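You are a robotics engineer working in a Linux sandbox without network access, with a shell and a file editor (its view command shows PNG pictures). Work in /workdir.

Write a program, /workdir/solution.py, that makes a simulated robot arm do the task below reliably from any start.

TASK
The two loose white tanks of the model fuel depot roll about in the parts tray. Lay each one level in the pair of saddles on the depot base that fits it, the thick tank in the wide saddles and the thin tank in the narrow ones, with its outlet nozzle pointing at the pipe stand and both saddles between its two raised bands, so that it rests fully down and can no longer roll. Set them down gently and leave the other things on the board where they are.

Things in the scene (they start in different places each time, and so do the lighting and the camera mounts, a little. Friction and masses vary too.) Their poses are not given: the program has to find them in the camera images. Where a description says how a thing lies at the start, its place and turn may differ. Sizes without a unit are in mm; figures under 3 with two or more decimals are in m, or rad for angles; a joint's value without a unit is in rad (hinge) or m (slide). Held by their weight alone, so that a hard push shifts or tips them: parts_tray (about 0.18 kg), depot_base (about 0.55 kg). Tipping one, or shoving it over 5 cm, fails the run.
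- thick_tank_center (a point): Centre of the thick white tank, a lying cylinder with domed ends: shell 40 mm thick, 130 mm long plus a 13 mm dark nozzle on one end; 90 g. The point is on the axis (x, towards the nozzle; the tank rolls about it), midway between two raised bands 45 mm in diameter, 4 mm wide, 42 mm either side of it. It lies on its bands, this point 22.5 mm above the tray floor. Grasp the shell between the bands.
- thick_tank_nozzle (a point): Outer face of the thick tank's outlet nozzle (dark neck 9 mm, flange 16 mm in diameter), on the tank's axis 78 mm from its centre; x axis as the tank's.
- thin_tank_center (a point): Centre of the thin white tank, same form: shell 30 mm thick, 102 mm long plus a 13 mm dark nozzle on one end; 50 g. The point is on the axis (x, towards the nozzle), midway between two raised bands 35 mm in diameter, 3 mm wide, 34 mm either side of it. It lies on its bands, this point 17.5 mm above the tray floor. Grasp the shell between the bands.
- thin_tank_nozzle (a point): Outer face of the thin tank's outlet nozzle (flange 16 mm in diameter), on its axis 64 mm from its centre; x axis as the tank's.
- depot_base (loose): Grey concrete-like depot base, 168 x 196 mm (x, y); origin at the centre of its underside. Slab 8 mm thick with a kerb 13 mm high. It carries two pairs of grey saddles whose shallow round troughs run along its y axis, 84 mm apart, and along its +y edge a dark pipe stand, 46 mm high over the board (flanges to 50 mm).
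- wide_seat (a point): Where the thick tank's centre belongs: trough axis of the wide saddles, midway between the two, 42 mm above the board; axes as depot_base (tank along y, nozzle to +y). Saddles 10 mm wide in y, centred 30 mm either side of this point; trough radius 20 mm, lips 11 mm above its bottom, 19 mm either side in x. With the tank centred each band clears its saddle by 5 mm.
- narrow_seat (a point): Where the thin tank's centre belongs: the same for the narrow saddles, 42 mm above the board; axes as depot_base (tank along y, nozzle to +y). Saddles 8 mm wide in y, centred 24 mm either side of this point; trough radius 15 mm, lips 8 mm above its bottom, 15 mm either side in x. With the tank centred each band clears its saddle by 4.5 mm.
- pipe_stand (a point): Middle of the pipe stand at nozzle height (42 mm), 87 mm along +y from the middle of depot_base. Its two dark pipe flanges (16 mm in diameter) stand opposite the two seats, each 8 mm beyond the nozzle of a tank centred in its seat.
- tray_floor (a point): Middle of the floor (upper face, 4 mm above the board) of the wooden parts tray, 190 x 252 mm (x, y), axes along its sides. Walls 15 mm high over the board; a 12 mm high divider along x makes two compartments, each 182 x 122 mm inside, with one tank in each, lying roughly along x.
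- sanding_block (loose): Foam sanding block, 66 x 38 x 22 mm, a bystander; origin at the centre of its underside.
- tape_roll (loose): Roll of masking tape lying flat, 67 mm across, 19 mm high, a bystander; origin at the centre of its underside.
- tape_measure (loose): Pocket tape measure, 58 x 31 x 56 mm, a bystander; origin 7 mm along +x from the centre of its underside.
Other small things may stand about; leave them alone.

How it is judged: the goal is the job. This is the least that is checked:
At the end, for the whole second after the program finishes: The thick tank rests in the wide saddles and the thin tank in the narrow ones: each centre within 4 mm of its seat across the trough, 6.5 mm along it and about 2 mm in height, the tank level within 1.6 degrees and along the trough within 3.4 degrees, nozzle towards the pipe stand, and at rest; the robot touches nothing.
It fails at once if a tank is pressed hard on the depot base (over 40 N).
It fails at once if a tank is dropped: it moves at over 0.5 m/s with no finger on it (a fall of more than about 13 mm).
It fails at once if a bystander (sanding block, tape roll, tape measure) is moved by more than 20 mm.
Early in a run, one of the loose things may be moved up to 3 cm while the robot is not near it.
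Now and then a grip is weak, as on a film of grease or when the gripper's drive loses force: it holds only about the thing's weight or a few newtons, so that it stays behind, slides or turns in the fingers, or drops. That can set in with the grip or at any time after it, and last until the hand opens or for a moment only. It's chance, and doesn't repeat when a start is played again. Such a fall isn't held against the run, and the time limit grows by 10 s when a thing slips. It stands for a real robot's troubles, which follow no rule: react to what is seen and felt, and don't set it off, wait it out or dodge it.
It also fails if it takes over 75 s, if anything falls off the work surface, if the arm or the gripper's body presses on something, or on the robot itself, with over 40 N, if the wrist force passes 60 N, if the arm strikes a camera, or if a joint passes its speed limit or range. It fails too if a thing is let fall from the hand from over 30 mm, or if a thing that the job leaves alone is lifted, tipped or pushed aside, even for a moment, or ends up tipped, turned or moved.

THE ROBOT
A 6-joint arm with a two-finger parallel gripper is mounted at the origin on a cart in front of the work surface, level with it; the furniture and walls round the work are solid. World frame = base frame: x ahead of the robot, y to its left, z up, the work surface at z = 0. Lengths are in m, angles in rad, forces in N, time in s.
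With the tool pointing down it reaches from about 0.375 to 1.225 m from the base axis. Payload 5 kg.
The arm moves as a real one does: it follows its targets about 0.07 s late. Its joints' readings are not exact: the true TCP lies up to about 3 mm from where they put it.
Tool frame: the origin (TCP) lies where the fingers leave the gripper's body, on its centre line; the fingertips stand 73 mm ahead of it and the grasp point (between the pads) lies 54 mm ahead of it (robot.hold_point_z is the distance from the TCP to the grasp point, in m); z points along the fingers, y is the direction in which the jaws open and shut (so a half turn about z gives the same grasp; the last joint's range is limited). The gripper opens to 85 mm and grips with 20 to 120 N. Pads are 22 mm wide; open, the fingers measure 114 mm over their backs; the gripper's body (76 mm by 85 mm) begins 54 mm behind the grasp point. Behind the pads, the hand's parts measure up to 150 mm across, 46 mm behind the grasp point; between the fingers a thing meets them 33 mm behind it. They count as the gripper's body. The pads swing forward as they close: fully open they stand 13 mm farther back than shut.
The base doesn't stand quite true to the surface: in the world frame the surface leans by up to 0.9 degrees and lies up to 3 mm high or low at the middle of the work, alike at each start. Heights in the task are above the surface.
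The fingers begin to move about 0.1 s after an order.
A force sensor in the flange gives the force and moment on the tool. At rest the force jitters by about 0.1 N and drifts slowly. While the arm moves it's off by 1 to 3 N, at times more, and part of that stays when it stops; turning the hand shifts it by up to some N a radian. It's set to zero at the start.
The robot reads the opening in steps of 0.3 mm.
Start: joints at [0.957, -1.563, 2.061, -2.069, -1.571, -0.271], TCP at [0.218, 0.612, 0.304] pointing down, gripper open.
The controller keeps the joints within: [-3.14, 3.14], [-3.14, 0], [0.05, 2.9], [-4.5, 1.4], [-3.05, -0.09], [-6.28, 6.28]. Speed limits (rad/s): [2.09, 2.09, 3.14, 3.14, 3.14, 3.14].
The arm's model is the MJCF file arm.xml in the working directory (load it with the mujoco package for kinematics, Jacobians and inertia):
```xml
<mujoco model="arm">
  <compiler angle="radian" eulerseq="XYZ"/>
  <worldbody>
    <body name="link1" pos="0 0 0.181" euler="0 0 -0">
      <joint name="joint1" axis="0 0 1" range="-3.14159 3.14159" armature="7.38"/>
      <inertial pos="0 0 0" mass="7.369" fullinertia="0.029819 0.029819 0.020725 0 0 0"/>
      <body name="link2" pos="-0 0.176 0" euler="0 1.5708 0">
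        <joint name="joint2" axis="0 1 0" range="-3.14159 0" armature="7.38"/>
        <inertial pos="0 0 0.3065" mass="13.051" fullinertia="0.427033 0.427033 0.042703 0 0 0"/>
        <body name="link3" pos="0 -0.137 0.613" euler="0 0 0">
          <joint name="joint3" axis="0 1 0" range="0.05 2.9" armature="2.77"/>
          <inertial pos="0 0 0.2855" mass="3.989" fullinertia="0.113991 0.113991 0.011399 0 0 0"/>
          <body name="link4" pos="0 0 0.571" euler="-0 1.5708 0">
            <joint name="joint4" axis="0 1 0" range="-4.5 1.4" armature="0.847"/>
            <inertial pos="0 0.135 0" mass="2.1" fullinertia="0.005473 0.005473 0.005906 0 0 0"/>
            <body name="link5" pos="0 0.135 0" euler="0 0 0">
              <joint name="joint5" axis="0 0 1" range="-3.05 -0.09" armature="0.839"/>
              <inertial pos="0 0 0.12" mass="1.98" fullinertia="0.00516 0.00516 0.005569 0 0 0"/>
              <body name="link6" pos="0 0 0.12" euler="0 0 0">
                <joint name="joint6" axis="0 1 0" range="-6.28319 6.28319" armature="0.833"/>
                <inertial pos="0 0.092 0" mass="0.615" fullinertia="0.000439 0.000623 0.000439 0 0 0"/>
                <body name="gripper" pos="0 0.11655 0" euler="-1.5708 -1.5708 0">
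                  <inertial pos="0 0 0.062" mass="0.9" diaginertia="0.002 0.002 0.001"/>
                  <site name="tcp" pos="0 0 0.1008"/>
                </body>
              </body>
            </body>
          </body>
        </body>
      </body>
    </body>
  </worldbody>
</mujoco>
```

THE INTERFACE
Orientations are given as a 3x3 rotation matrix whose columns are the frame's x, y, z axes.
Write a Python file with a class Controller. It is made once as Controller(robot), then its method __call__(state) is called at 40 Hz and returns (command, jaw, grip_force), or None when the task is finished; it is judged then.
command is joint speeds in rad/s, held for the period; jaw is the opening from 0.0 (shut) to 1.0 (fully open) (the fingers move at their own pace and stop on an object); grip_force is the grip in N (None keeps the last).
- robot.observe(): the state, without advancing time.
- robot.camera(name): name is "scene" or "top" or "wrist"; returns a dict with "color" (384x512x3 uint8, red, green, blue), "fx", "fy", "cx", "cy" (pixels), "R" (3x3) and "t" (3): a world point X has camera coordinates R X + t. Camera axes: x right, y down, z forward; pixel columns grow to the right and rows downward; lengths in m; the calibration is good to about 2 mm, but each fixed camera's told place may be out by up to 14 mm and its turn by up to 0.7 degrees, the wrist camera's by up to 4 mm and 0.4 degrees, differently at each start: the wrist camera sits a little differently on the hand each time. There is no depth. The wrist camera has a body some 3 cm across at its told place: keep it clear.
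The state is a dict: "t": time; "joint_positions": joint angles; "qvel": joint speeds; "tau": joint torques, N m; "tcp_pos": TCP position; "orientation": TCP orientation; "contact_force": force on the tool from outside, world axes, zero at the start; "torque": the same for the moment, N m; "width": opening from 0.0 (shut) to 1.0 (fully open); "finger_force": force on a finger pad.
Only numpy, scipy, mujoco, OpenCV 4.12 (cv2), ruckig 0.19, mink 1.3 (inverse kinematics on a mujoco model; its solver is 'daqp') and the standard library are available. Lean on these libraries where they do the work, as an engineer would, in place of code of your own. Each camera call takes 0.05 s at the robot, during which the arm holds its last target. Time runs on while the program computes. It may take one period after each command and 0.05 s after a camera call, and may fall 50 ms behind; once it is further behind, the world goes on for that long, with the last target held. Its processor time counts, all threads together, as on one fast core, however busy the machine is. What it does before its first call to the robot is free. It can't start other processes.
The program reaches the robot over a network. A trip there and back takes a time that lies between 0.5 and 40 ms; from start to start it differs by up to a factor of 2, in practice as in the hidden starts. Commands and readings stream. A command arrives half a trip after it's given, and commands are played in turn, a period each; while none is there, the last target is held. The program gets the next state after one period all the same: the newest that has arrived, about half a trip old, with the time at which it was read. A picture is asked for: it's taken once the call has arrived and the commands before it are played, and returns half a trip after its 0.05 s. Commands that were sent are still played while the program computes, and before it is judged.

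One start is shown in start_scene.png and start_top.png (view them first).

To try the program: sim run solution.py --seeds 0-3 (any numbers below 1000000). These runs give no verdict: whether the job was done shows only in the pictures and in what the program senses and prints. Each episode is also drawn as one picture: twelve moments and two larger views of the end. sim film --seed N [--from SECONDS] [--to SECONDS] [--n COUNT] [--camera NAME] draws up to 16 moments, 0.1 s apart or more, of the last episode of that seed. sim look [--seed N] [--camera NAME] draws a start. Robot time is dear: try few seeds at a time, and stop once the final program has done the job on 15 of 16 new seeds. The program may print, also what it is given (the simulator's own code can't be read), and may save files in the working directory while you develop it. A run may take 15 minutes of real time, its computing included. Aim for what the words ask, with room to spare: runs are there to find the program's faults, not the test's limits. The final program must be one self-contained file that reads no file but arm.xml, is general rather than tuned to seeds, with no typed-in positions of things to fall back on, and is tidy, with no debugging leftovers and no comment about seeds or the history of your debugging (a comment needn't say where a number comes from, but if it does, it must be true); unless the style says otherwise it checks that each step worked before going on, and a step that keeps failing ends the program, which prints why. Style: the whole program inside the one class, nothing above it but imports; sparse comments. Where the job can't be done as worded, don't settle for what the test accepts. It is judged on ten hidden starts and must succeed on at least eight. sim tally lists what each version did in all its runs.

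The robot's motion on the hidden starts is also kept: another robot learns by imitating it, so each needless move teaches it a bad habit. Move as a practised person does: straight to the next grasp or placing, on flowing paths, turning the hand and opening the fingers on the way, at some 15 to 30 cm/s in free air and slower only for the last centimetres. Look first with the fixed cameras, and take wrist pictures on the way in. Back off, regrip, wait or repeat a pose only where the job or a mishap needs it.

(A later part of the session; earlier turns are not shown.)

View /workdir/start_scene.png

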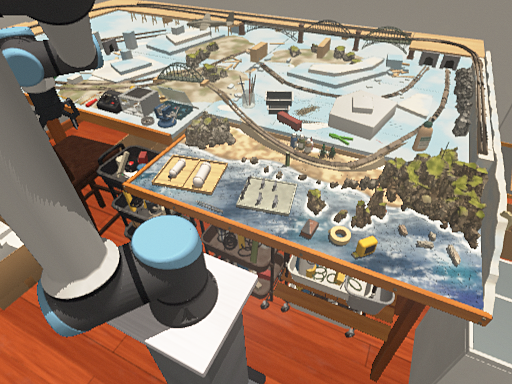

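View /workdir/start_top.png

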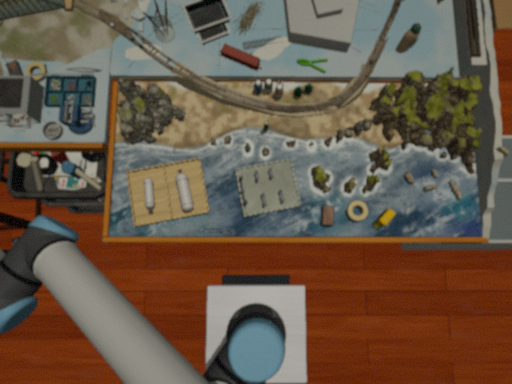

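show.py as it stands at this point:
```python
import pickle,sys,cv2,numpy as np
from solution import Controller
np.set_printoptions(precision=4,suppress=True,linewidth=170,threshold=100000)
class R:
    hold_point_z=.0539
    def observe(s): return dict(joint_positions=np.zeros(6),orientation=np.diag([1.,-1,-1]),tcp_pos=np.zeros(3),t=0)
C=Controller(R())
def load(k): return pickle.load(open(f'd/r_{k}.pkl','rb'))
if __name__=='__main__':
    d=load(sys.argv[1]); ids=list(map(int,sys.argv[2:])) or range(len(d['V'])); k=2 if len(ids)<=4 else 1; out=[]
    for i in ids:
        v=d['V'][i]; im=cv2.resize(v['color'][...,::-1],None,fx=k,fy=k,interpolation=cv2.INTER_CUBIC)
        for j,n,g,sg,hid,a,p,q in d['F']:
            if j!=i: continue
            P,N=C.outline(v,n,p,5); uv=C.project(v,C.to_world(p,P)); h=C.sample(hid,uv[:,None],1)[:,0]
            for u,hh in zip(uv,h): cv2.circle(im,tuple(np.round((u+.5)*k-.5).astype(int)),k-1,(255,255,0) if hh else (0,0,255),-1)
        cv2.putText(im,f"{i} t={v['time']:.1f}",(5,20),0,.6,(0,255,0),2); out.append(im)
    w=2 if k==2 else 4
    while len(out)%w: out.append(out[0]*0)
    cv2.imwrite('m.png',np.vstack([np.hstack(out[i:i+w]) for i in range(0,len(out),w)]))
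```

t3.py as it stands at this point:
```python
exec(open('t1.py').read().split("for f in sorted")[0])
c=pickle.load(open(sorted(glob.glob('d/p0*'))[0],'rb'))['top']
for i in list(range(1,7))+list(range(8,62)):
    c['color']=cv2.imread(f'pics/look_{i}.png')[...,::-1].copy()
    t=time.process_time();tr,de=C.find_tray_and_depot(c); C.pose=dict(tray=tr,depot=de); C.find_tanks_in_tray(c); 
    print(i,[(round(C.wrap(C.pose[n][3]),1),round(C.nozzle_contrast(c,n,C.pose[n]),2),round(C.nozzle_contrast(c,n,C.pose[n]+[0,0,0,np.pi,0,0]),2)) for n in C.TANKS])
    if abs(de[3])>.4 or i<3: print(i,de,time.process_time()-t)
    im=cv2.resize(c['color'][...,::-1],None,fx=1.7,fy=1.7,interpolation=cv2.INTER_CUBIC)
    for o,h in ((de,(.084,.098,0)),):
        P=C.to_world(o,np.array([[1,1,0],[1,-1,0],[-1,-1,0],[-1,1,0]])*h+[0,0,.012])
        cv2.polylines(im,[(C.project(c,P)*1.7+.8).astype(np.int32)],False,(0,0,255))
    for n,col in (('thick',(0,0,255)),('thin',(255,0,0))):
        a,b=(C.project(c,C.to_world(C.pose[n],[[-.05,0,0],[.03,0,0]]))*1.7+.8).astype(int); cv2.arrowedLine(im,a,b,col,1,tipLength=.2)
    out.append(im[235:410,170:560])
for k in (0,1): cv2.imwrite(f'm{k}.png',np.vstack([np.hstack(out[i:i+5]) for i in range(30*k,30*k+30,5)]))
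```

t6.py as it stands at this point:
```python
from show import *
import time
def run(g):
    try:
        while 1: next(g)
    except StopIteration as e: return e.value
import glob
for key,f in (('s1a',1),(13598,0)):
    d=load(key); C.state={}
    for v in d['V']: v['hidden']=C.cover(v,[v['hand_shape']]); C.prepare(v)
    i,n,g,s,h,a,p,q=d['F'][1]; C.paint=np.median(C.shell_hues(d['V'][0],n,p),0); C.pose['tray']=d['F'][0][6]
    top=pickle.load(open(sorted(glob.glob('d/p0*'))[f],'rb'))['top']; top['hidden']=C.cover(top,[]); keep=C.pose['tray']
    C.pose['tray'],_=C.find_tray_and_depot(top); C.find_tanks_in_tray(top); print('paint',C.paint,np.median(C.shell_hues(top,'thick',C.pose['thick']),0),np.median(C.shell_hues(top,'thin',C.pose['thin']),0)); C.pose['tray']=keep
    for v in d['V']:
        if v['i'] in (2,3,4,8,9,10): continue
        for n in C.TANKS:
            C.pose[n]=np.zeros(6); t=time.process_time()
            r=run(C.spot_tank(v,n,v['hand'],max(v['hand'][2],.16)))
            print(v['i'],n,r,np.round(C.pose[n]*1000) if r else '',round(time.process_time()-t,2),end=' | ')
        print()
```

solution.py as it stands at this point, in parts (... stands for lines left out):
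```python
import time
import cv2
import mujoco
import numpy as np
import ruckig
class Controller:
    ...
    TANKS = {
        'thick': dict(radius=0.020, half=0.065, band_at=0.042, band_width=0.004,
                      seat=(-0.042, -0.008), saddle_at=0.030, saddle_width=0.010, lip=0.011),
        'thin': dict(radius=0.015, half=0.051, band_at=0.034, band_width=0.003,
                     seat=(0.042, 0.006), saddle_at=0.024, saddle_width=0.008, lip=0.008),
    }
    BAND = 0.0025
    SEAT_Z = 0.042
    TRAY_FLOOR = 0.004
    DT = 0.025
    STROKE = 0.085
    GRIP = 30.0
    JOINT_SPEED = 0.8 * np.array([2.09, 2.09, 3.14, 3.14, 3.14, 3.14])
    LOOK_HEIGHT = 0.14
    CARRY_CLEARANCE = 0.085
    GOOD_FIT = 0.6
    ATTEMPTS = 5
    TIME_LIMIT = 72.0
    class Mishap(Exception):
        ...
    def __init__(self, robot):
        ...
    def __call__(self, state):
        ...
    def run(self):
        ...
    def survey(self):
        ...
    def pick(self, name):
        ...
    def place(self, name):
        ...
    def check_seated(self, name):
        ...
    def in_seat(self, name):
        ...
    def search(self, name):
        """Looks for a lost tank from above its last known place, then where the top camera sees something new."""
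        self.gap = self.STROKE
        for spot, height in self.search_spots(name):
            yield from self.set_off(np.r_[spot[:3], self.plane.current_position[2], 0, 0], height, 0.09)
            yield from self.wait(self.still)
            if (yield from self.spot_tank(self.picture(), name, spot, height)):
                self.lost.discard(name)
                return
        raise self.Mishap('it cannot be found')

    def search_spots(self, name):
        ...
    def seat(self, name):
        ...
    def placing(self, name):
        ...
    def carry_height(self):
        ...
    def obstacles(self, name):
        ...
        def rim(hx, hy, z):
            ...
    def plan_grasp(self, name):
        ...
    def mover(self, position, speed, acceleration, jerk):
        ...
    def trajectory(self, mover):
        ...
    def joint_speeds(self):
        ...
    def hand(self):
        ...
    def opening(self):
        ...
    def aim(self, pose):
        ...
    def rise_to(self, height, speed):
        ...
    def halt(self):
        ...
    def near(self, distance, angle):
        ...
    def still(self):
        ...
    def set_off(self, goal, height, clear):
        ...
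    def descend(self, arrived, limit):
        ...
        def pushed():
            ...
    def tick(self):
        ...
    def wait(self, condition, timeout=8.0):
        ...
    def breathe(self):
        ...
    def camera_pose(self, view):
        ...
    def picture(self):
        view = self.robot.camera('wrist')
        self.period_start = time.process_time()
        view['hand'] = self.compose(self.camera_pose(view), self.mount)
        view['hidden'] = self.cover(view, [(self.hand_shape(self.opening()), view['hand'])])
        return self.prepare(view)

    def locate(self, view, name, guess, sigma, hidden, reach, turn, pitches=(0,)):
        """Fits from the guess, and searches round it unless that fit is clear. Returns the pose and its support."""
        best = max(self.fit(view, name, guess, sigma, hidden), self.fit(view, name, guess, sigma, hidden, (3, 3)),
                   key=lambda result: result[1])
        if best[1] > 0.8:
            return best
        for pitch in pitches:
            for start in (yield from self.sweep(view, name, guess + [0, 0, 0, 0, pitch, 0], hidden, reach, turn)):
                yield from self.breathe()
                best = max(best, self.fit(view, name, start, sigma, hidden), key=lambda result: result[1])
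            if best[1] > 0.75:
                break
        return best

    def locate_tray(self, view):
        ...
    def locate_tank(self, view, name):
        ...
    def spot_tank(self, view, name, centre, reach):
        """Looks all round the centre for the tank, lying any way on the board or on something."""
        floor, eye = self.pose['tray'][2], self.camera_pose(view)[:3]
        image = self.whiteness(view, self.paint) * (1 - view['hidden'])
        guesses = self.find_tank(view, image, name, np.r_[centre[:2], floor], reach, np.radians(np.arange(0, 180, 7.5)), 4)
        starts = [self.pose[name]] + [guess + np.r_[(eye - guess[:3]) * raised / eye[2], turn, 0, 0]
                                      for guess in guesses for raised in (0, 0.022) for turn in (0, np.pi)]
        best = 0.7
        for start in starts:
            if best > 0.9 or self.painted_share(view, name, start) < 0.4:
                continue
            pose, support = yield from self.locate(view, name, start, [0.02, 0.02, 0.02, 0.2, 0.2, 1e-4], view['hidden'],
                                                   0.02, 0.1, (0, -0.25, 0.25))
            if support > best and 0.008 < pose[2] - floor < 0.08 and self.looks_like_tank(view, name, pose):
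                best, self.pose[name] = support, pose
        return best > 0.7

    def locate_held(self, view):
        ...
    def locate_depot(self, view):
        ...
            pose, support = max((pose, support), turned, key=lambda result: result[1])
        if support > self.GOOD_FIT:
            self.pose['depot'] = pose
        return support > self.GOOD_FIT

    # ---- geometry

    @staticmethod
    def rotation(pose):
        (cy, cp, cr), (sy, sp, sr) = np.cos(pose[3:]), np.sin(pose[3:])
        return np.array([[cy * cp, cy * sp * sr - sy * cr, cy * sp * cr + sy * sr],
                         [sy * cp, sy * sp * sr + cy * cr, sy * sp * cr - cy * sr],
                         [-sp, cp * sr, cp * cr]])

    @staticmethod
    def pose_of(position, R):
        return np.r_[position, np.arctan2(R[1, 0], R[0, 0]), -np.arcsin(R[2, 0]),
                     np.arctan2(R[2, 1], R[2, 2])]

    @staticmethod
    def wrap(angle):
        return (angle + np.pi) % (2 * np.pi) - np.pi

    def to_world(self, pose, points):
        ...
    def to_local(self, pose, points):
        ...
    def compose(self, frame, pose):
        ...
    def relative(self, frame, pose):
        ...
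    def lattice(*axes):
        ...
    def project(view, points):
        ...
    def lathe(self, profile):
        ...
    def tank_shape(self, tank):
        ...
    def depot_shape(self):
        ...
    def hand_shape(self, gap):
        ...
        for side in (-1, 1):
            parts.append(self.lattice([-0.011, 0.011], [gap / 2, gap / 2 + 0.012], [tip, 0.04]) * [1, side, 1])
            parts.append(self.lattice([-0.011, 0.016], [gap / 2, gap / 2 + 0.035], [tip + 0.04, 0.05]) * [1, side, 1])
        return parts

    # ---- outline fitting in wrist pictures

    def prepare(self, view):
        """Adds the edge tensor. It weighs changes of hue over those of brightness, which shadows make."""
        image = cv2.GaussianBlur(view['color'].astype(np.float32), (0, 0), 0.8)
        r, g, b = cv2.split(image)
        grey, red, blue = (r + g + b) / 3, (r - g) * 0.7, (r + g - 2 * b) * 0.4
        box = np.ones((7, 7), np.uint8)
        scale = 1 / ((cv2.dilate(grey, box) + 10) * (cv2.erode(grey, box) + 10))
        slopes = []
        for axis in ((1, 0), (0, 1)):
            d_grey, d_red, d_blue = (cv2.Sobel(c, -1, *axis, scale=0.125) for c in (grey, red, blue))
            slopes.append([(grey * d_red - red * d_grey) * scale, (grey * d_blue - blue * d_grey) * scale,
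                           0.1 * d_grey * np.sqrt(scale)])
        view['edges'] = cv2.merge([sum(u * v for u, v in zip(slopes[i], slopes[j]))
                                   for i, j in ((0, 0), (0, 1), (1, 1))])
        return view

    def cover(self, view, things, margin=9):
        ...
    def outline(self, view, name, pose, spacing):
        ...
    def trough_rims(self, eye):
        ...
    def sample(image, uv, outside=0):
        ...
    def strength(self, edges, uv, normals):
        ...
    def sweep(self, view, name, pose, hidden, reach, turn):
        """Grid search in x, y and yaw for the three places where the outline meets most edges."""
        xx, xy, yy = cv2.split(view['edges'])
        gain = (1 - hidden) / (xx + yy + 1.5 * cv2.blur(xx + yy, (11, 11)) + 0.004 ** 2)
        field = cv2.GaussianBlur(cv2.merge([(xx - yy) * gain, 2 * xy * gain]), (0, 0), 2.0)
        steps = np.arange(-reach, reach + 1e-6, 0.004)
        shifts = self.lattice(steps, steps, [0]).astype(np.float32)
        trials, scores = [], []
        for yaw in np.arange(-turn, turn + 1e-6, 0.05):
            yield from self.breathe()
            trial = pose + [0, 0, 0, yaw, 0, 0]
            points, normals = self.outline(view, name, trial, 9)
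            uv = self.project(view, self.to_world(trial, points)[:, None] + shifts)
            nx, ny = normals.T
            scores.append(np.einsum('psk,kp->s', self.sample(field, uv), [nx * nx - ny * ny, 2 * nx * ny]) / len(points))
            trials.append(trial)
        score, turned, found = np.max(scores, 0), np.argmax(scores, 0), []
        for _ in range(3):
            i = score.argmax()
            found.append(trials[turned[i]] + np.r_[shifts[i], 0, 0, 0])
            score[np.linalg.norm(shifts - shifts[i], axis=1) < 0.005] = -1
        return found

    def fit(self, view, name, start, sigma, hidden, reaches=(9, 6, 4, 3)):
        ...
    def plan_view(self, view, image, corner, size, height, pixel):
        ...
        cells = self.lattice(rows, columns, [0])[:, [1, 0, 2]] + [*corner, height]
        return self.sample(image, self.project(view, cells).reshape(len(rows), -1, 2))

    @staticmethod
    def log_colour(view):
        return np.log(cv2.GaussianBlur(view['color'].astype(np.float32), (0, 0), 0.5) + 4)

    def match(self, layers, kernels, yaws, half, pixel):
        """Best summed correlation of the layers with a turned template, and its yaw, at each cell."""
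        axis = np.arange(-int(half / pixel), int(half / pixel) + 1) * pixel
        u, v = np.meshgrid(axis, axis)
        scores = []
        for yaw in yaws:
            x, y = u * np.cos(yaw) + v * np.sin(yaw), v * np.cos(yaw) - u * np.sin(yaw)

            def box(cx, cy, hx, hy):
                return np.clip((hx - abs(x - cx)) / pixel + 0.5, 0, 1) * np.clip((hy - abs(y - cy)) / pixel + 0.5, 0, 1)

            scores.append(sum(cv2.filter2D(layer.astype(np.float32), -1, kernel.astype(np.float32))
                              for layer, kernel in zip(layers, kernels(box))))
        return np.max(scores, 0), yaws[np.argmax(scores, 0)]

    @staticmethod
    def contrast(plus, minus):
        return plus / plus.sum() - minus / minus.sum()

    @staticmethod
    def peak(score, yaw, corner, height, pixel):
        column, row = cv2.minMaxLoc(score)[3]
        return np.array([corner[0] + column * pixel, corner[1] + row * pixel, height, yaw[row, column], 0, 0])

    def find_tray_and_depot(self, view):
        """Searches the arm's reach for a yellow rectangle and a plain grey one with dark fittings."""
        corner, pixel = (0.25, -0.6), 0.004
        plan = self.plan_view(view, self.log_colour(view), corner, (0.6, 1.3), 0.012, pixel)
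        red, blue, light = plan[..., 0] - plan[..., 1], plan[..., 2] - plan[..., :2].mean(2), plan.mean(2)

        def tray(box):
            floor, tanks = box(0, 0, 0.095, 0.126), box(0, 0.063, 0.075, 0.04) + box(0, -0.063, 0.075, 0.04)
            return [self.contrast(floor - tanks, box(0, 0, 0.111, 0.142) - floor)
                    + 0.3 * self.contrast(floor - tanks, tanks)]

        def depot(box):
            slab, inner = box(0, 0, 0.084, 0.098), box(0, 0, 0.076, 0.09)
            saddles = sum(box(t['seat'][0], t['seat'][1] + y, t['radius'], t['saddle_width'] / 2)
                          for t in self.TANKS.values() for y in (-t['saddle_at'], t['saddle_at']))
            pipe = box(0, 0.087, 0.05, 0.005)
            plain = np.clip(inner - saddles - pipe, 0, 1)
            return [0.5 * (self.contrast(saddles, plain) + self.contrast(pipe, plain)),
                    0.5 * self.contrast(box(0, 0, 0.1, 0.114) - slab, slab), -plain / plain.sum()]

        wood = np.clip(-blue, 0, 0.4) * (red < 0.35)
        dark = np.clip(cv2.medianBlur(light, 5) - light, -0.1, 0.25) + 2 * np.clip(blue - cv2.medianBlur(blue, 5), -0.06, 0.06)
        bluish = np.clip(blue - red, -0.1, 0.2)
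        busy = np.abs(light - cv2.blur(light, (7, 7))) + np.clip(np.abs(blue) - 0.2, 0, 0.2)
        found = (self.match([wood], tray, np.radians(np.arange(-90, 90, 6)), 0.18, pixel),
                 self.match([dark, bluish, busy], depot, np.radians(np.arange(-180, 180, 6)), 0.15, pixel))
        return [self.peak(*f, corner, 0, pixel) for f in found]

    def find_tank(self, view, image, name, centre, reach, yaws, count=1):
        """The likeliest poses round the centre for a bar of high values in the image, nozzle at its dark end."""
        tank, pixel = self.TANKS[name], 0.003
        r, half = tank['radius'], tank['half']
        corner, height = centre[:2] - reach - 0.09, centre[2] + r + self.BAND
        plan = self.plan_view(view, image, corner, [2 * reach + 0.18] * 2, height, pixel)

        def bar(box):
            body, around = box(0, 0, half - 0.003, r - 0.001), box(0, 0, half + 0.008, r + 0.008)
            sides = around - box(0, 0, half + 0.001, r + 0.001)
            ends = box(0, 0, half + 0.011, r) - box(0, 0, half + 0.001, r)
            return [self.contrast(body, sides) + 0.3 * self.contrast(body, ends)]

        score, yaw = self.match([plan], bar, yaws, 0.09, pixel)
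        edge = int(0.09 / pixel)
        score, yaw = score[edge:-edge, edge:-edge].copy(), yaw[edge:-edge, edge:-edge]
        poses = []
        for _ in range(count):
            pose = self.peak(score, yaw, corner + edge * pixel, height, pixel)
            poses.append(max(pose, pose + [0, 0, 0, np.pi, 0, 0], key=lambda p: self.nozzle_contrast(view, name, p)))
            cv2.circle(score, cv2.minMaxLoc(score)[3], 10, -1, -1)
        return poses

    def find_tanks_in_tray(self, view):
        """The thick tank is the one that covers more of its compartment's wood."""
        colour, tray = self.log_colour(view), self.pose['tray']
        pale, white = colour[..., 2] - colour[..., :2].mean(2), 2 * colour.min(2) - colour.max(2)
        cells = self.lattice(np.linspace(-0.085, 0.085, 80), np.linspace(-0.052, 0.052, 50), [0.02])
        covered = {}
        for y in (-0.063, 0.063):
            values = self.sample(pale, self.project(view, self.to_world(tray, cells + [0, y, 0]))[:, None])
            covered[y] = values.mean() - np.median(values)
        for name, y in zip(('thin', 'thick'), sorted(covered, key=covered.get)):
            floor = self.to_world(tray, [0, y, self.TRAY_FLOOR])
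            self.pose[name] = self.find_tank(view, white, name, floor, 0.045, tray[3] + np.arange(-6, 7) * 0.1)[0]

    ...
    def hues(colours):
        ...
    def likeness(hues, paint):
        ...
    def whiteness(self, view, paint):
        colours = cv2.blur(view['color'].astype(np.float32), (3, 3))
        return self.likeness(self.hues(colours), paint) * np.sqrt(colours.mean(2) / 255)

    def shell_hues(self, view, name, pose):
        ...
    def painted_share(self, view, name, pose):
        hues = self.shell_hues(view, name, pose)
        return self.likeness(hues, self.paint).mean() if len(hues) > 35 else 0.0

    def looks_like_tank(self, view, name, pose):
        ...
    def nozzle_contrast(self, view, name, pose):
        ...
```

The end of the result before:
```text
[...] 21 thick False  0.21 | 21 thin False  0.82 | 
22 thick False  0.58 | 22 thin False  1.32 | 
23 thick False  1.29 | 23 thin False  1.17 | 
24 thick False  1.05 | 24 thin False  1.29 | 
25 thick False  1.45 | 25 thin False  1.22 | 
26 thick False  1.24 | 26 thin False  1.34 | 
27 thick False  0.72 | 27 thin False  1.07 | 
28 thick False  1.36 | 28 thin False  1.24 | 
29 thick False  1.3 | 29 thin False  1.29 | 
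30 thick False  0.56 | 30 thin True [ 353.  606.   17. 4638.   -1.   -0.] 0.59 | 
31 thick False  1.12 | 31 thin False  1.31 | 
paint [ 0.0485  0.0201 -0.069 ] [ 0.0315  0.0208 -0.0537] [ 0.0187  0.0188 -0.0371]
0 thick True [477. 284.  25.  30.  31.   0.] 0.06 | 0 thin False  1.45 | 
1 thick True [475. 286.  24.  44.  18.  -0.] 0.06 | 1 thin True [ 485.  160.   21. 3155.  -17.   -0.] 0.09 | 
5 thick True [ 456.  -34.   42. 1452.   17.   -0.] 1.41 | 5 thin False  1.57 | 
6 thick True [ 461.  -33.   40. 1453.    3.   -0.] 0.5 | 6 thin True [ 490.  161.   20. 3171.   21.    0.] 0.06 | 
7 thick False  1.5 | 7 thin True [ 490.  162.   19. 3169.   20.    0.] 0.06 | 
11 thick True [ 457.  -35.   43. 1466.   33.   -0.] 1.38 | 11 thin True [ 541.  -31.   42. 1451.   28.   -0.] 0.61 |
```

```bash
cd /workdir; python - <<'E'
s=open('solution.py').read()
def rep(a,b):
    global s
    assert s.count(a)==1,(a,s.count(a)); s=s.replace(a,b)
rep("def match(self, layers, kernels, yaws, half, pixel):","def match(self, layers, kernels, yaws, half, pixel, combine=np.sum):")
rep("Best summed correlation","Best combined correlation")
rep("""sum(cv2.filter2D(layer.astype(np.float32), -1, kernel.astype(np.float32))
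                              for layer, kernel in zip(layers, kernels(box))))""","""combine([cv2.filter2D(layer.astype(np.float32), -1, kernel.astype(np.float32))
                                   for layer, kernel in zip(layers, kernels(box))], 0))""")
a=s.index("            body, around = box"); b=s.index("        edge = int(0.09")
s=s[:a]+'''            body = box(0, 0, half - 0.003, r - 0.001)
            ends = box(0, 0, half + 0.011, r) - box(0, 0, half + 0.001, r)
            return [self.contrast(body, box(0, side * (r + 0.005), half, 0.004)) + 0.4 * self.contrast(body, ends)
                    for side in (-1, 1)]

        score, yaw = self.match([plan, plan], bar, yaws, 0.09, pixel, np.min)
'''+s[b:]
rep("return self.likeness(self.hues(colours), paint) * np.sqrt(colours.mean(2) / 255)","return np.minimum(2 * self.likeness(self.hues(colours), paint), 1) * colours.mean(2) / 255")
rep("""            if best[1] > 0.75:
""","""            if best[1] > 0.8:
""")
open('solution.py','w').write(s)
E
sed -i "s/print(v\['i'\],n,r,np.round(C.pose\[n\]\*1000) if r else ''/print(v['i'],n,r,(np.round(C.pose[n]*1000),round(C.fit(v,n,C.pose[n],[.001]*6,v['hidden'],(3,))[1],2),round(float(C.painted_share(v,n,C.pose[n])),2),round(float(C.nozzle_contrast(v,n,C.pose[n])),2)) if r else ''/" t6.py; python t6.py | grep -v "False.*False"
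sed -i 's/^exec.*/from show import *\nimport glob,time\nout=[]/' t3.py; python t3.py | sed 's/np.float[0-9]*//g' | python -c "
import sys
for l in sys.stdin:
    i,r=l.split(' ',1)
    try: r=eval(r)
    except: print(l); continue
    if min(a[1]-a[2] for a in r)<.17 or abs(r[0][0])>.6: print(l,end='')"; python show.py s1a 30 14 5 12
```

View /workdir/m.png

```text
paint [ 0.0943  0.044  -0.1387] [ 0.0585  0.047  -0.1066] [ 0.0587  0.0472 -0.1062]
0 thick False  1.48 | 0 thin True (array([476., 147.,  22.,  91.,   2.,  -0.]), 1.0, 0.99, 0.61) 0.09 | 
1 thick True (array([492.,  10.,  27., -78.,   4.,  -0.]), 0.99, 0.98, 0.19) 0.09 | 1 thin True (array([476., 147.,  21.,  89.,  30.,  -0.]), 1.0, 0.98, 0.57) 0.09 | 
6 thick True (array([ 491.,    9.,   27., 6204.,    4.,   -0.]), 0.99, 0.98, 0.44) 0.09 | 6 thin False  1.07 | 
7 thick True (array([ 491.,    9.,   26., 6202.,   21.,    0.]), 1.0, 0.97, 0.64) 0.09 | 7 thin False  1.43 | 
11 thick False  1.83 | 11 thin True (array([ 504.,  347.,   41., 1781.,   -2.,    0.]), 0.86, 0.78, 0.34) 1.64 | 
12 thick True (array([ 425.,  315.,   40., 1786.,   13.,    0.]), 0.87, 0.9, 0.4) 1.16 | 12 thin False  1.02 | 
13 thick True (array([ 425.,  314.,   32., 1799.,   74.,   -0.]), 0.8, 0.93, 0.3) 0.98 | 13 thin False  0.41 | 
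14 thick True (array([ 390.,  365.,   42., 4898., -267.,    0.]), 0.79, 0.8, 0.12) 1.23 | 14 thin False  1.25 | 
15 thick True (array([ 382.,  406.,   50., 8088., -249.,   -0.]), 0.71, 0.65, 0.27) 1.18 | 15 thin False  1.23 | 
17 thick True (array([ 425.,  315.,   40., 1787.,   17.,    0.]), 0.87, 0.9, 0.39) 1.12 | 17 thin False  0.98 | 
18 thick True (array([ 424.,  314.,   31., 1799.,   83.,   -0.]), 0.81, 0.92, 0.3) 0.92 | 18 thin False  0.39 | 
19 thick True (array([ 390.,  365.,   44., 4902., -237.,    0.]), 0.85, 0.81, 0.12) 1.15 | 19 thin False  1.19 | 
paint [ 0.0485  0.0201 -0.069 ] [ 0.0298  0.0208 -0.0506] [ 0.0264  0.0202 -0.0473]
0 thick True (array([477., 284.,  25.,  30.,  31.,   0.]), 0.95, 0.82, 0.85) 0.09 | 0 thin False  1.35 | 
1 thick True (array([475., 286.,  24.,  44.,  18.,  -0.]), 1.0, 0.95, 0.66) 0.09 | 1 thin True (array([ 485.,  160.,   21., 3157.,  -15.,   -0.]), 1.0, 0.96, 1.16) 0.11 | 
6 thick False  1.14 | 6 thin True (array([ 490.,  161.,   20., 3171.,   21.,    0.]), 1.0, 0.87, 0.78) 0.1 | 
7 thick False  1.53 | 7 thin True (array([ 490.,  162.,   19., 3169.,   20.,    0.]), 1.0, 0.89, 0.86) 0.1 | 
11 thick False  1.74 | 11 thin True (array([ 541.,  -31.,   42., 1451.,   28.,   -0.]), 0.95, 0.99, 0.86) 0.31 | 
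1 [0.47   0.372  0.     0.2094 0.     0.    ] 0.56441394

2 [((0.0), (0.43), (0.0)), ((-3.1), (0.16), (0.01))]
2 [ 0.494  -0.04    0.     -0.1047  0.      0.    ] 0.51581963

9 [((-0.1), (0.18), (0.01)), ((3.0), (0.43), (0.01))]
21 [((0.1), (0.09), (0.02)), ((-2.9), (0.23), (0.0))]
39 [((0.0), (0.14), (0.0)), ((3.0), (0.4), (0.01))]
49 [((-0.2), (0.09), (0.04)), ((0.1), (0.34), (0.1))]
52 [((-3.0), (0.34), (0.01)), ((-3.0), (0.06), (0.0))]
55 [((-0.1), (0.18), (0.03)), ((3.0), (0.42), (0.01))]
56 [((0.2), (0.22), (0.06)), ((-2.9), (0.38), (0.0))]
```

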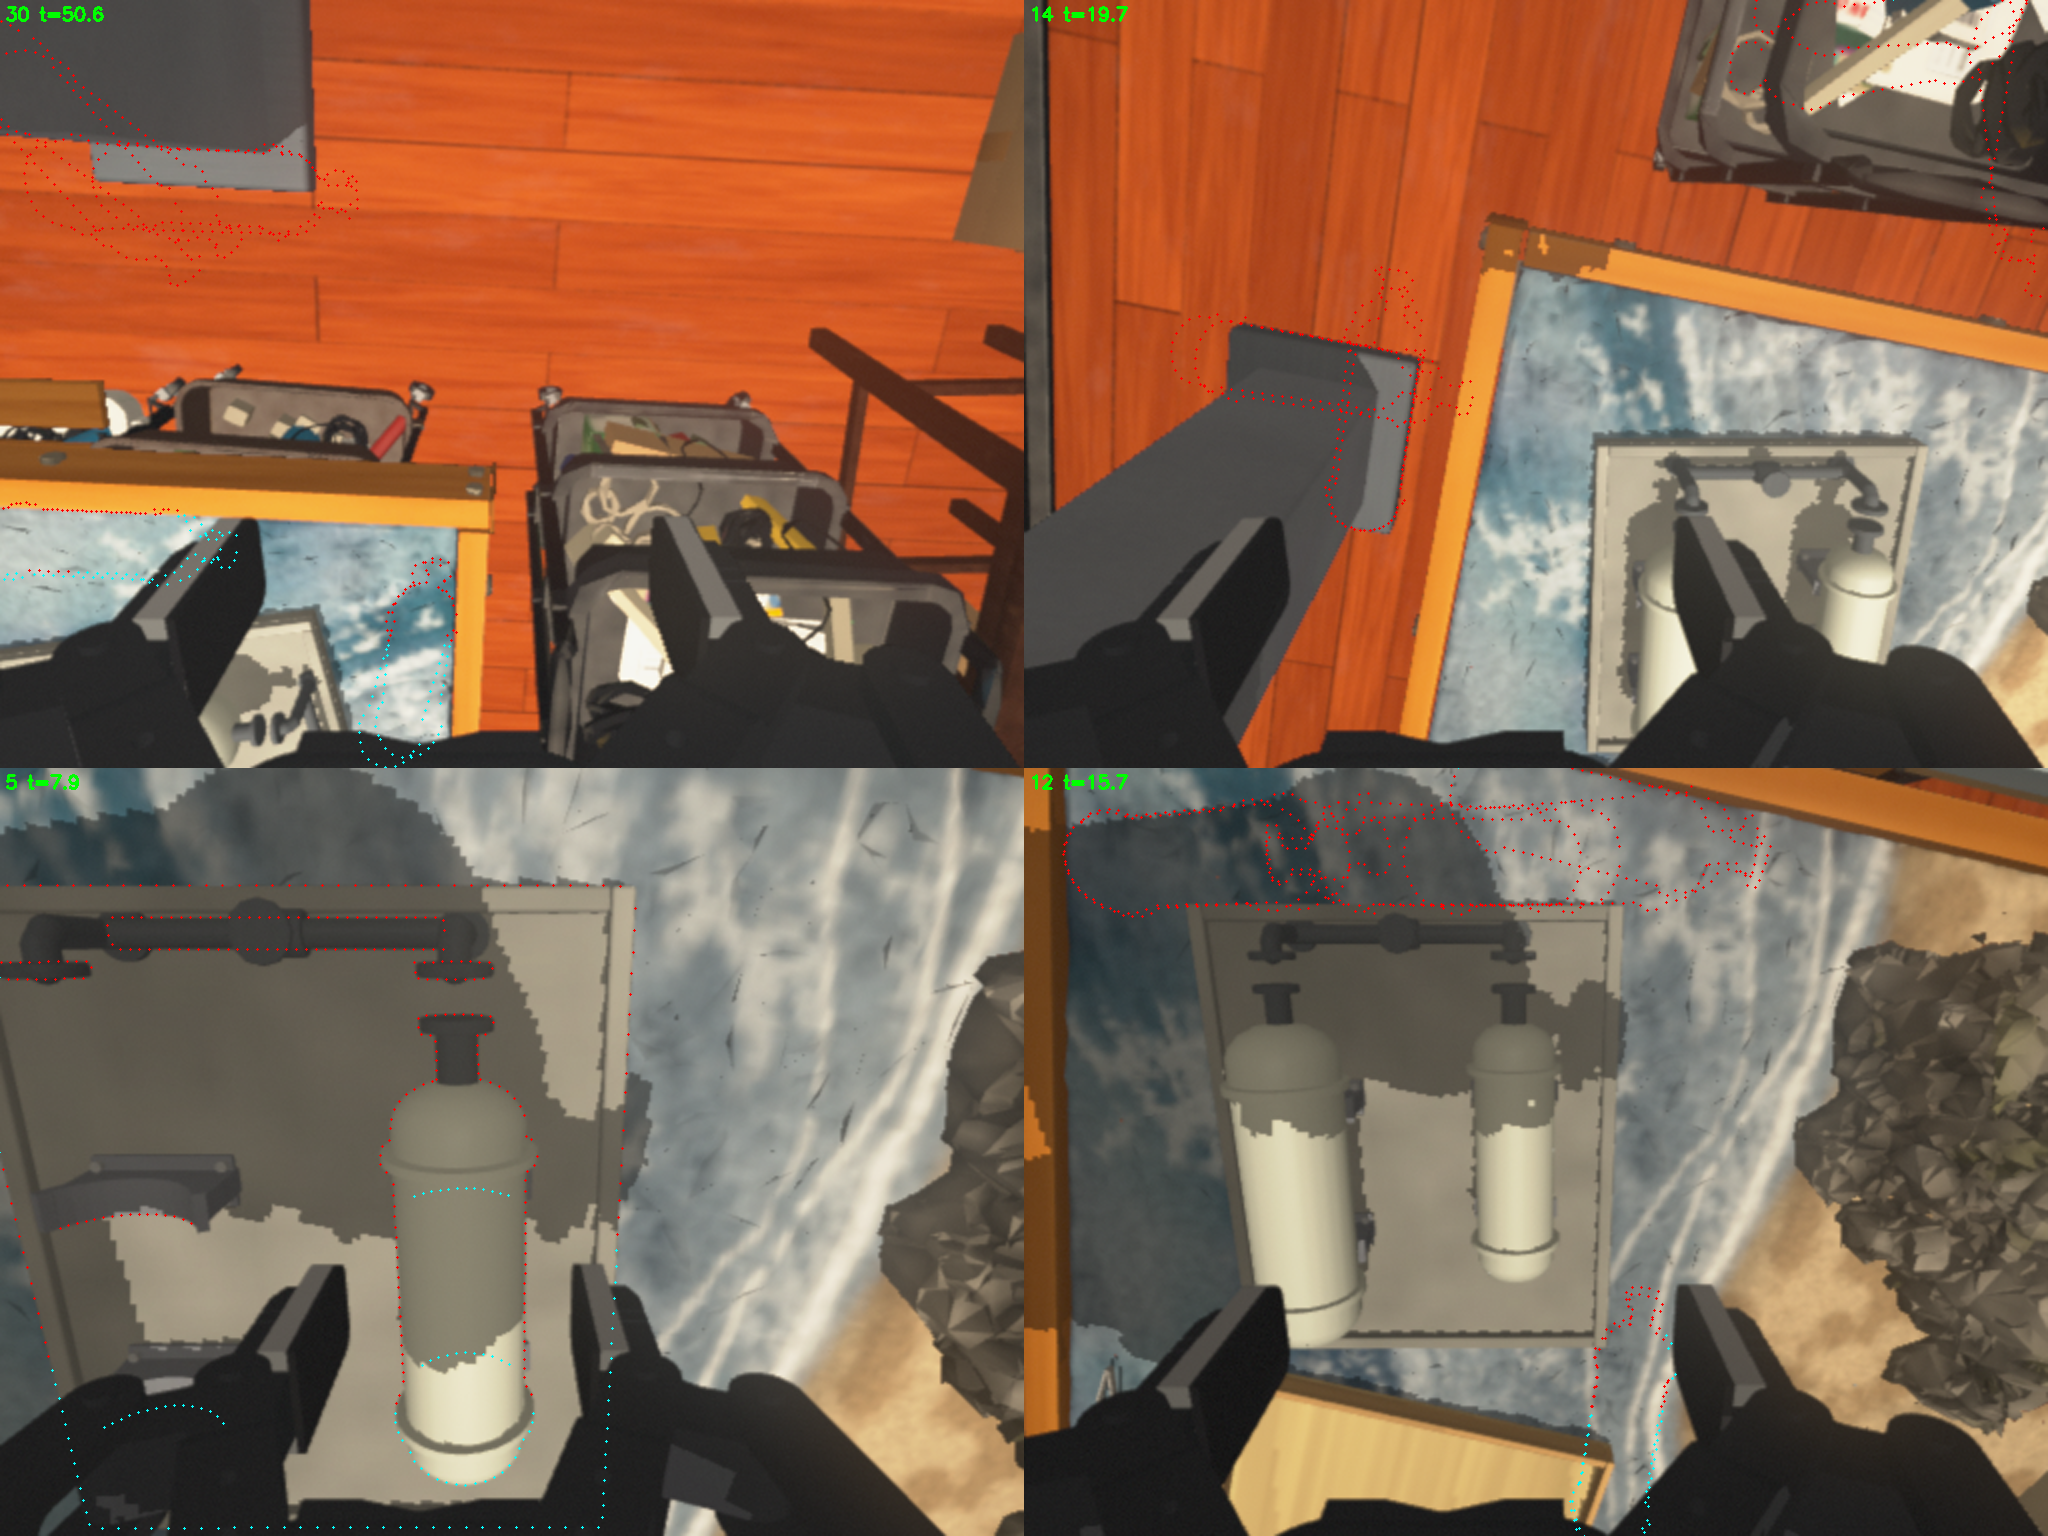

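```bash
cd /workdir; python - <<'E'
s=open('solution.py').read()
def rep(a,b):
    global s
    assert s.count(a)==1,(a,s.count(a)); s=s.replace(a,b)
rep(", combine=np.sum):","):"); rep("Best combined correlation","Best summed correlation")
rep("""combine([cv2.filter2D(layer.astype(np.float32), -1, kernel.astype(np.float32))
                                   for layer, kernel in zip(layers, kernels(box))], 0))""","""sum(cv2.filter2D(layer.astype(np.float32), -1, kernel.astype(np.float32))
                              for layer, kernel in zip(layers, kernels(box))))""")
a=s.index("    @staticmethod\n    def peak("); b=s.index("    def find_tray_and_depot")
s=s[:a]+'''    @staticmethod
    def peaks(score, yaw, corner, height, pixel, count=1, border=0.0):
        """Poses of the best cells, some 3 cm apart and that far from the plan's border."""
        n = int(border / pixel)
        allowed = np.zeros(score.shape, np.uint8)
        allowed[n:len(score) - n, n:score.shape[1] - n] = 1
        poses = []
        for _ in range(count):
            column, row = cv2.minMaxLoc(score, allowed)[3]
            poses.append(np.array([corner[0] + column * pixel, corner[1] + row * pixel, height, yaw[row, column], 0, 0]))
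            cv2.circle(allowed, (column, row), int(0.03 / pixel), 0, -1)
        return poses

'''+s[b:]
rep("self.peak(*f, corner, 0, pixel) for","self.peaks(*f, corner, 0, pixel)[0] for")
a=s.index("            body = box(0, 0, half - 0.003"); b=s.index("    def find_tanks_in_tray")
s=s[:a]+'''            body = box(0, 0, half - 0.003, r - 0.001)
            sides = box(0, 0, half + 0.008, r + 0.008) - box(0, 0, half + 0.001, r + 0.001)
            ends = box(0, 0, half + 0.011, r) - box(0, 0, half + 0.001, r)
            return [self.contrast(body, sides) + 0.3 * self.contrast(body, ends)]

        poses = self.peaks(*self.match([plan], bar, yaws, 0.09, pixel), corner, height, pixel, count, 0.09)
        return [max(pose, pose + [0, 0, 0, np.pi, 0, 0], key=lambda p: self.nozzle_contrast(view, name, p))
                for pose in poses]

    def find_outline(self, view, name, centre, reach):
        """The likeliest poses for the tank's outline in a wrist picture, on the level plane through the centre."""
        tank, pixel = self.TANKS[name], 0.002
        r, half = tank['radius'], tank['half']
        corner = centre[:2] - reach
        colours, hidden, paint = (self.plan_view(view, image, corner, [2 * reach] * 2, centre[2], pixel) for image in (
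            cv2.blur(view['color'], (3, 3)), 1 - view['hidden'], self.likeness(self.hues(view['color']), self.paint)))
        field = self.edge_field(self.edge_tensor(colours), 1 - cv2.erode(hidden, np.ones((5, 5), np.uint8)), 1.0)

        def silhouette(box):
            shell = np.max([box(0, 0, half - 0.7 * r * (1 - np.sin(a)), r * np.cos(a)) for a in np.linspace(0, 1.3, 6)], 0)
            solid = np.max([shell, box(half, 0, 0.012, 0.0045), box(half + 0.0115, 0, 0.002, 0.008)], 0)
            gy, gx = np.gradient(cv2.GaussianBlur(solid, (0, 0), 0.7))
            norm = np.hypot(gx, gy).sum() * (np.hypot(gx, gy) + 1e-6)
            return [(gx * gx - gy * gy) / norm, 2 * gx * gy / norm, 0.1 * shell / shell.sum()]

        found = self.match([*cv2.split(field), paint], silhouette, np.radians(np.arange(0, 360, 6)), 0.085, pixel)
        return self.peaks(*found, corner, centre[2], pixel, 3)

'''+s[b:]
rep('''    def prepare(self, view):
        """Adds the edge tensor. It weighs changes of hue over those of brightness, which shadows make."""
        image = cv2.GaussianBlur(view['color']''','''    @staticmethod
    def edge_tensor(colours):
        """Weighs changes of hue over those of brightness, which shadows make."""
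        image = cv2.GaussianBlur(colours''')
rep("""        view['edges'] = cv2.merge([sum(u * v for u, v in zip(slopes[i], slopes[j]))
                                   for i, j in ((0, 0), (0, 1), (1, 1))])
        return view
""",'''        return cv2.merge([sum(u * v for u, v in zip(slopes[i], slopes[j])) for i, j in ((0, 0), (0, 1), (1, 1))])

    @staticmethod
    def edge_field(edges, hidden, blur):
        """Cosine and sine of twice the edges' direction, faint where the picture is flat or cluttered."""
        xx, xy, yy = cv2.split(edges)
        gain = (1 - hidden) / (xx + yy + 1.5 * cv2.blur(xx + yy, (11, 11)) + 0.004 ** 2)
        return cv2.GaussianBlur(cv2.merge([(xx - yy) * gain, 2 * xy * gain]), (0, 0), blur)
''')
a=s.index("        xx, xy, yy = cv2.split(view['edges'])"); b=s.index("        steps = np.arange(-reach")
s=s[:a]+"        field = self.edge_field(view['edges'], hidden, 2.0)\n"+s[b:]
rep("        return self.prepare(view)","        view['edges'] = self.edge_tensor(view['color'])\n        return view")
a=s.index("        floor, eye = self.pose['tray'][2]"); b=s.index("        best = 0.7\n")
s=s[:a]+'''        floor = self.pose['tray'][2]
        starts = [self.pose[name]]
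        for height in (self.TANKS[name]['radius'] + 0.006, self.SEAT_Z + 0.003):
            guesses = self.find_outline(view, name, np.r_[centre[:2], floor + height], reach)
            starts += [guess + [0, 0, 0, turn, 0, 0] for guess in guesses for turn in (0, np.pi)]
'''+s[b:]
rep("self.spot_tank(self.picture(), name, spot, height)","self.spot_tank(self.picture(), name, spot, height + 0.05)")
rep("return self.likeness(hues, self.paint).mean() if len(hues) > 35","return self.likeness(hues, self.paint).mean() if len(hues) > 40")
open('solution.py','w').write(s)
t=open('show.py').read()
t=t.replace("def load","C.prepare=lambda v:(v.update(edges=C.edge_tensor(v['color'])),v)[1]\ndef load"); open('show.py','w').write(t)
E
sed -i 's/max(v\[.hand.\]\[2\],.16)/&+.05/' t6.py; python t6.py | grep -v "False.*False"
python t3.py | sed 's/np.float[0-9]*//g' | python -c "
import sys
for l in sys.stdin:
    i,r=l.split(' ',1)
    try: r=eval(r)
    except: print(l); continue
    if min(a[1]-a[2] for a in r)<.17 or abs(r[0][0])>.6: print(l,end='')"
```

```text
paint [ 0.0943  0.044  -0.1387] [ 0.0585  0.047  -0.1066] [ 0.0587  0.0472 -0.1062]
0 thick False  1.24 | 0 thin True (array([476., 147.,  22.,  90.,   2.,  -0.]), 1.0, 0.99, 0.61) 0.74 | 
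1 thick True (array([ 492.,   10.,   27., 6204.,    6.,   -0.]), 0.99, 0.98, 0.19) 0.76 | 1 thin True (array([476., 147.,  21.,  89.,  30.,  -0.]), 1.0, 0.98, 0.57) 0.74 | 
5 thick False  1.95 | 5 thin True (array([ 503.,  346.,   41., 1780.,   26.,    0.]), 0.96, 0.85, 0.35) 0.76 | 
6 thick True (array([ 491.,    9.,   27., 6204.,    3.,   -0.]), 0.99, 0.98, 0.44) 0.74 | 6 thin False  1.23 | 
7 thick True (array([ 491.,    9.,   26., 6202.,   21.,    0.]), 1.0, 0.97, 0.64) 0.77 | 7 thin False  1.45 | 
11 thick True (array([ 424.,  316.,   42., 1782.,   15.,    0.]), 0.96, 0.87, 0.33) 1.84 | 11 thin True (array([ 506.,  347.,   43., 4910.,  -20.,   -0.]), 0.77, 0.74, 0.05) 1.95 | 
12 thick True (array([ 423.,  314.,   36., 1759.,  -41.,    0.]), 0.85, 0.9, 0.41) 1.49 | 12 thin True (array([ 504.,  346.,   36., 1778.,  128.,    0.]), 0.8, 0.9, 0.29) 1.51 | 
13 thick True (array([ 424.,  310.,   26., 8081.,   79.,   -0.]), 0.86, 0.93, 0.29) 2.87 | 13 thin True (array([ 506.,  339.,   14., 8065.,   53.,   -0.]), 0.79, 0.94, 0.23) 2.74 | 
14 thick True (array([ 389.,  366.,   46., 4902., -222.,    0.]), 0.83, 0.8, 0.12) 1.05 | 14 thin False  1.22 | 
17 thick True (array([ 425.,  315.,   41., 1788.,   21.,   -0.]), 0.87, 0.91, 0.39) 1.61 | 17 thin True (array([ 504.,  346.,   39., 1772.,   28.,    0.]), 0.82, 0.91, 0.29) 1.7 | 
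18 thick True (array([ 423.,  309.,   24., 8086.,  101.,   -0.]), 0.82, 0.93, 0.29) 3.18 | 18 thin True (array([ 507.,  339.,   14., 8065.,   31.,   -0.]), 0.83, 0.94, 0.23) 3.01 | 
19 thick True (array([ 390.,  365.,   44., 4904., -228.,    0.]), 0.83, 0.81, 0.14) 1.13 | 19 thin False  1.28 | 
paint [ 0.0485  0.0201 -0.069 ] [ 0.0315  0.0208 -0.0537] [ 0.0187  0.0188 -0.0371]
0 thick True (array([477., 284.,  25.,  30.,  30.,   0.]), 0.95, 0.82, 0.85) 0.74 | 0 thin False  1.35 | 
1 thick True (array([475., 286.,  24.,  44.,  18.,  -0.]), 1.0, 0.95, 0.66) 0.74 | 1 thin True (array([ 485.,  160.,   21., 3156.,  -16.,   -0.]), 1.0, 0.96, 1.16) 0.75 | 
5 thick True (array([ 456.,  -34.,   42., 1452.,   16.,   -0.]), 0.94, 0.99, 0.89) 0.76 | 5 thin False  1.88 | 
6 thick False  1.23 | 6 thin True (array([ 490.,  161.,   20., 3171.,   20.,    0.]), 1.0, 0.87, 0.78) 0.75 | 
7 thick False  0.9 | 7 thin True (array([ 490.,  162.,   19., 3169.,   20.,    0.]), 1.0, 0.89, 0.86) 0.76 | 
11 thick False  1.93 | 11 thin True (array([ 541.,  -31.,   42., 1452.,   34.,   -0.]), 0.93, 0.99, 0.86) 0.85 | 
1 [0.47   0.372  0.     0.2094 0.     0.    ] 0.53106976

2 [ 0.494  -0.04    0.     -0.1047  0.      0.    ] 0.5163657300000002

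21 [((0.1), (0.08), (0.02)), ((-2.9), (0.29), (0.0))]
52 [((-3.1), (0.1), (0.01)), ((-3.1), (0.06), (0.0))]
55 [((-0.0), (0.2), (0.05)), ((3.0), (0.43), (0.01))]
56 [((0.2), (0.21), (0.07)), ((-2.9), (0.47), (0.01))]
```

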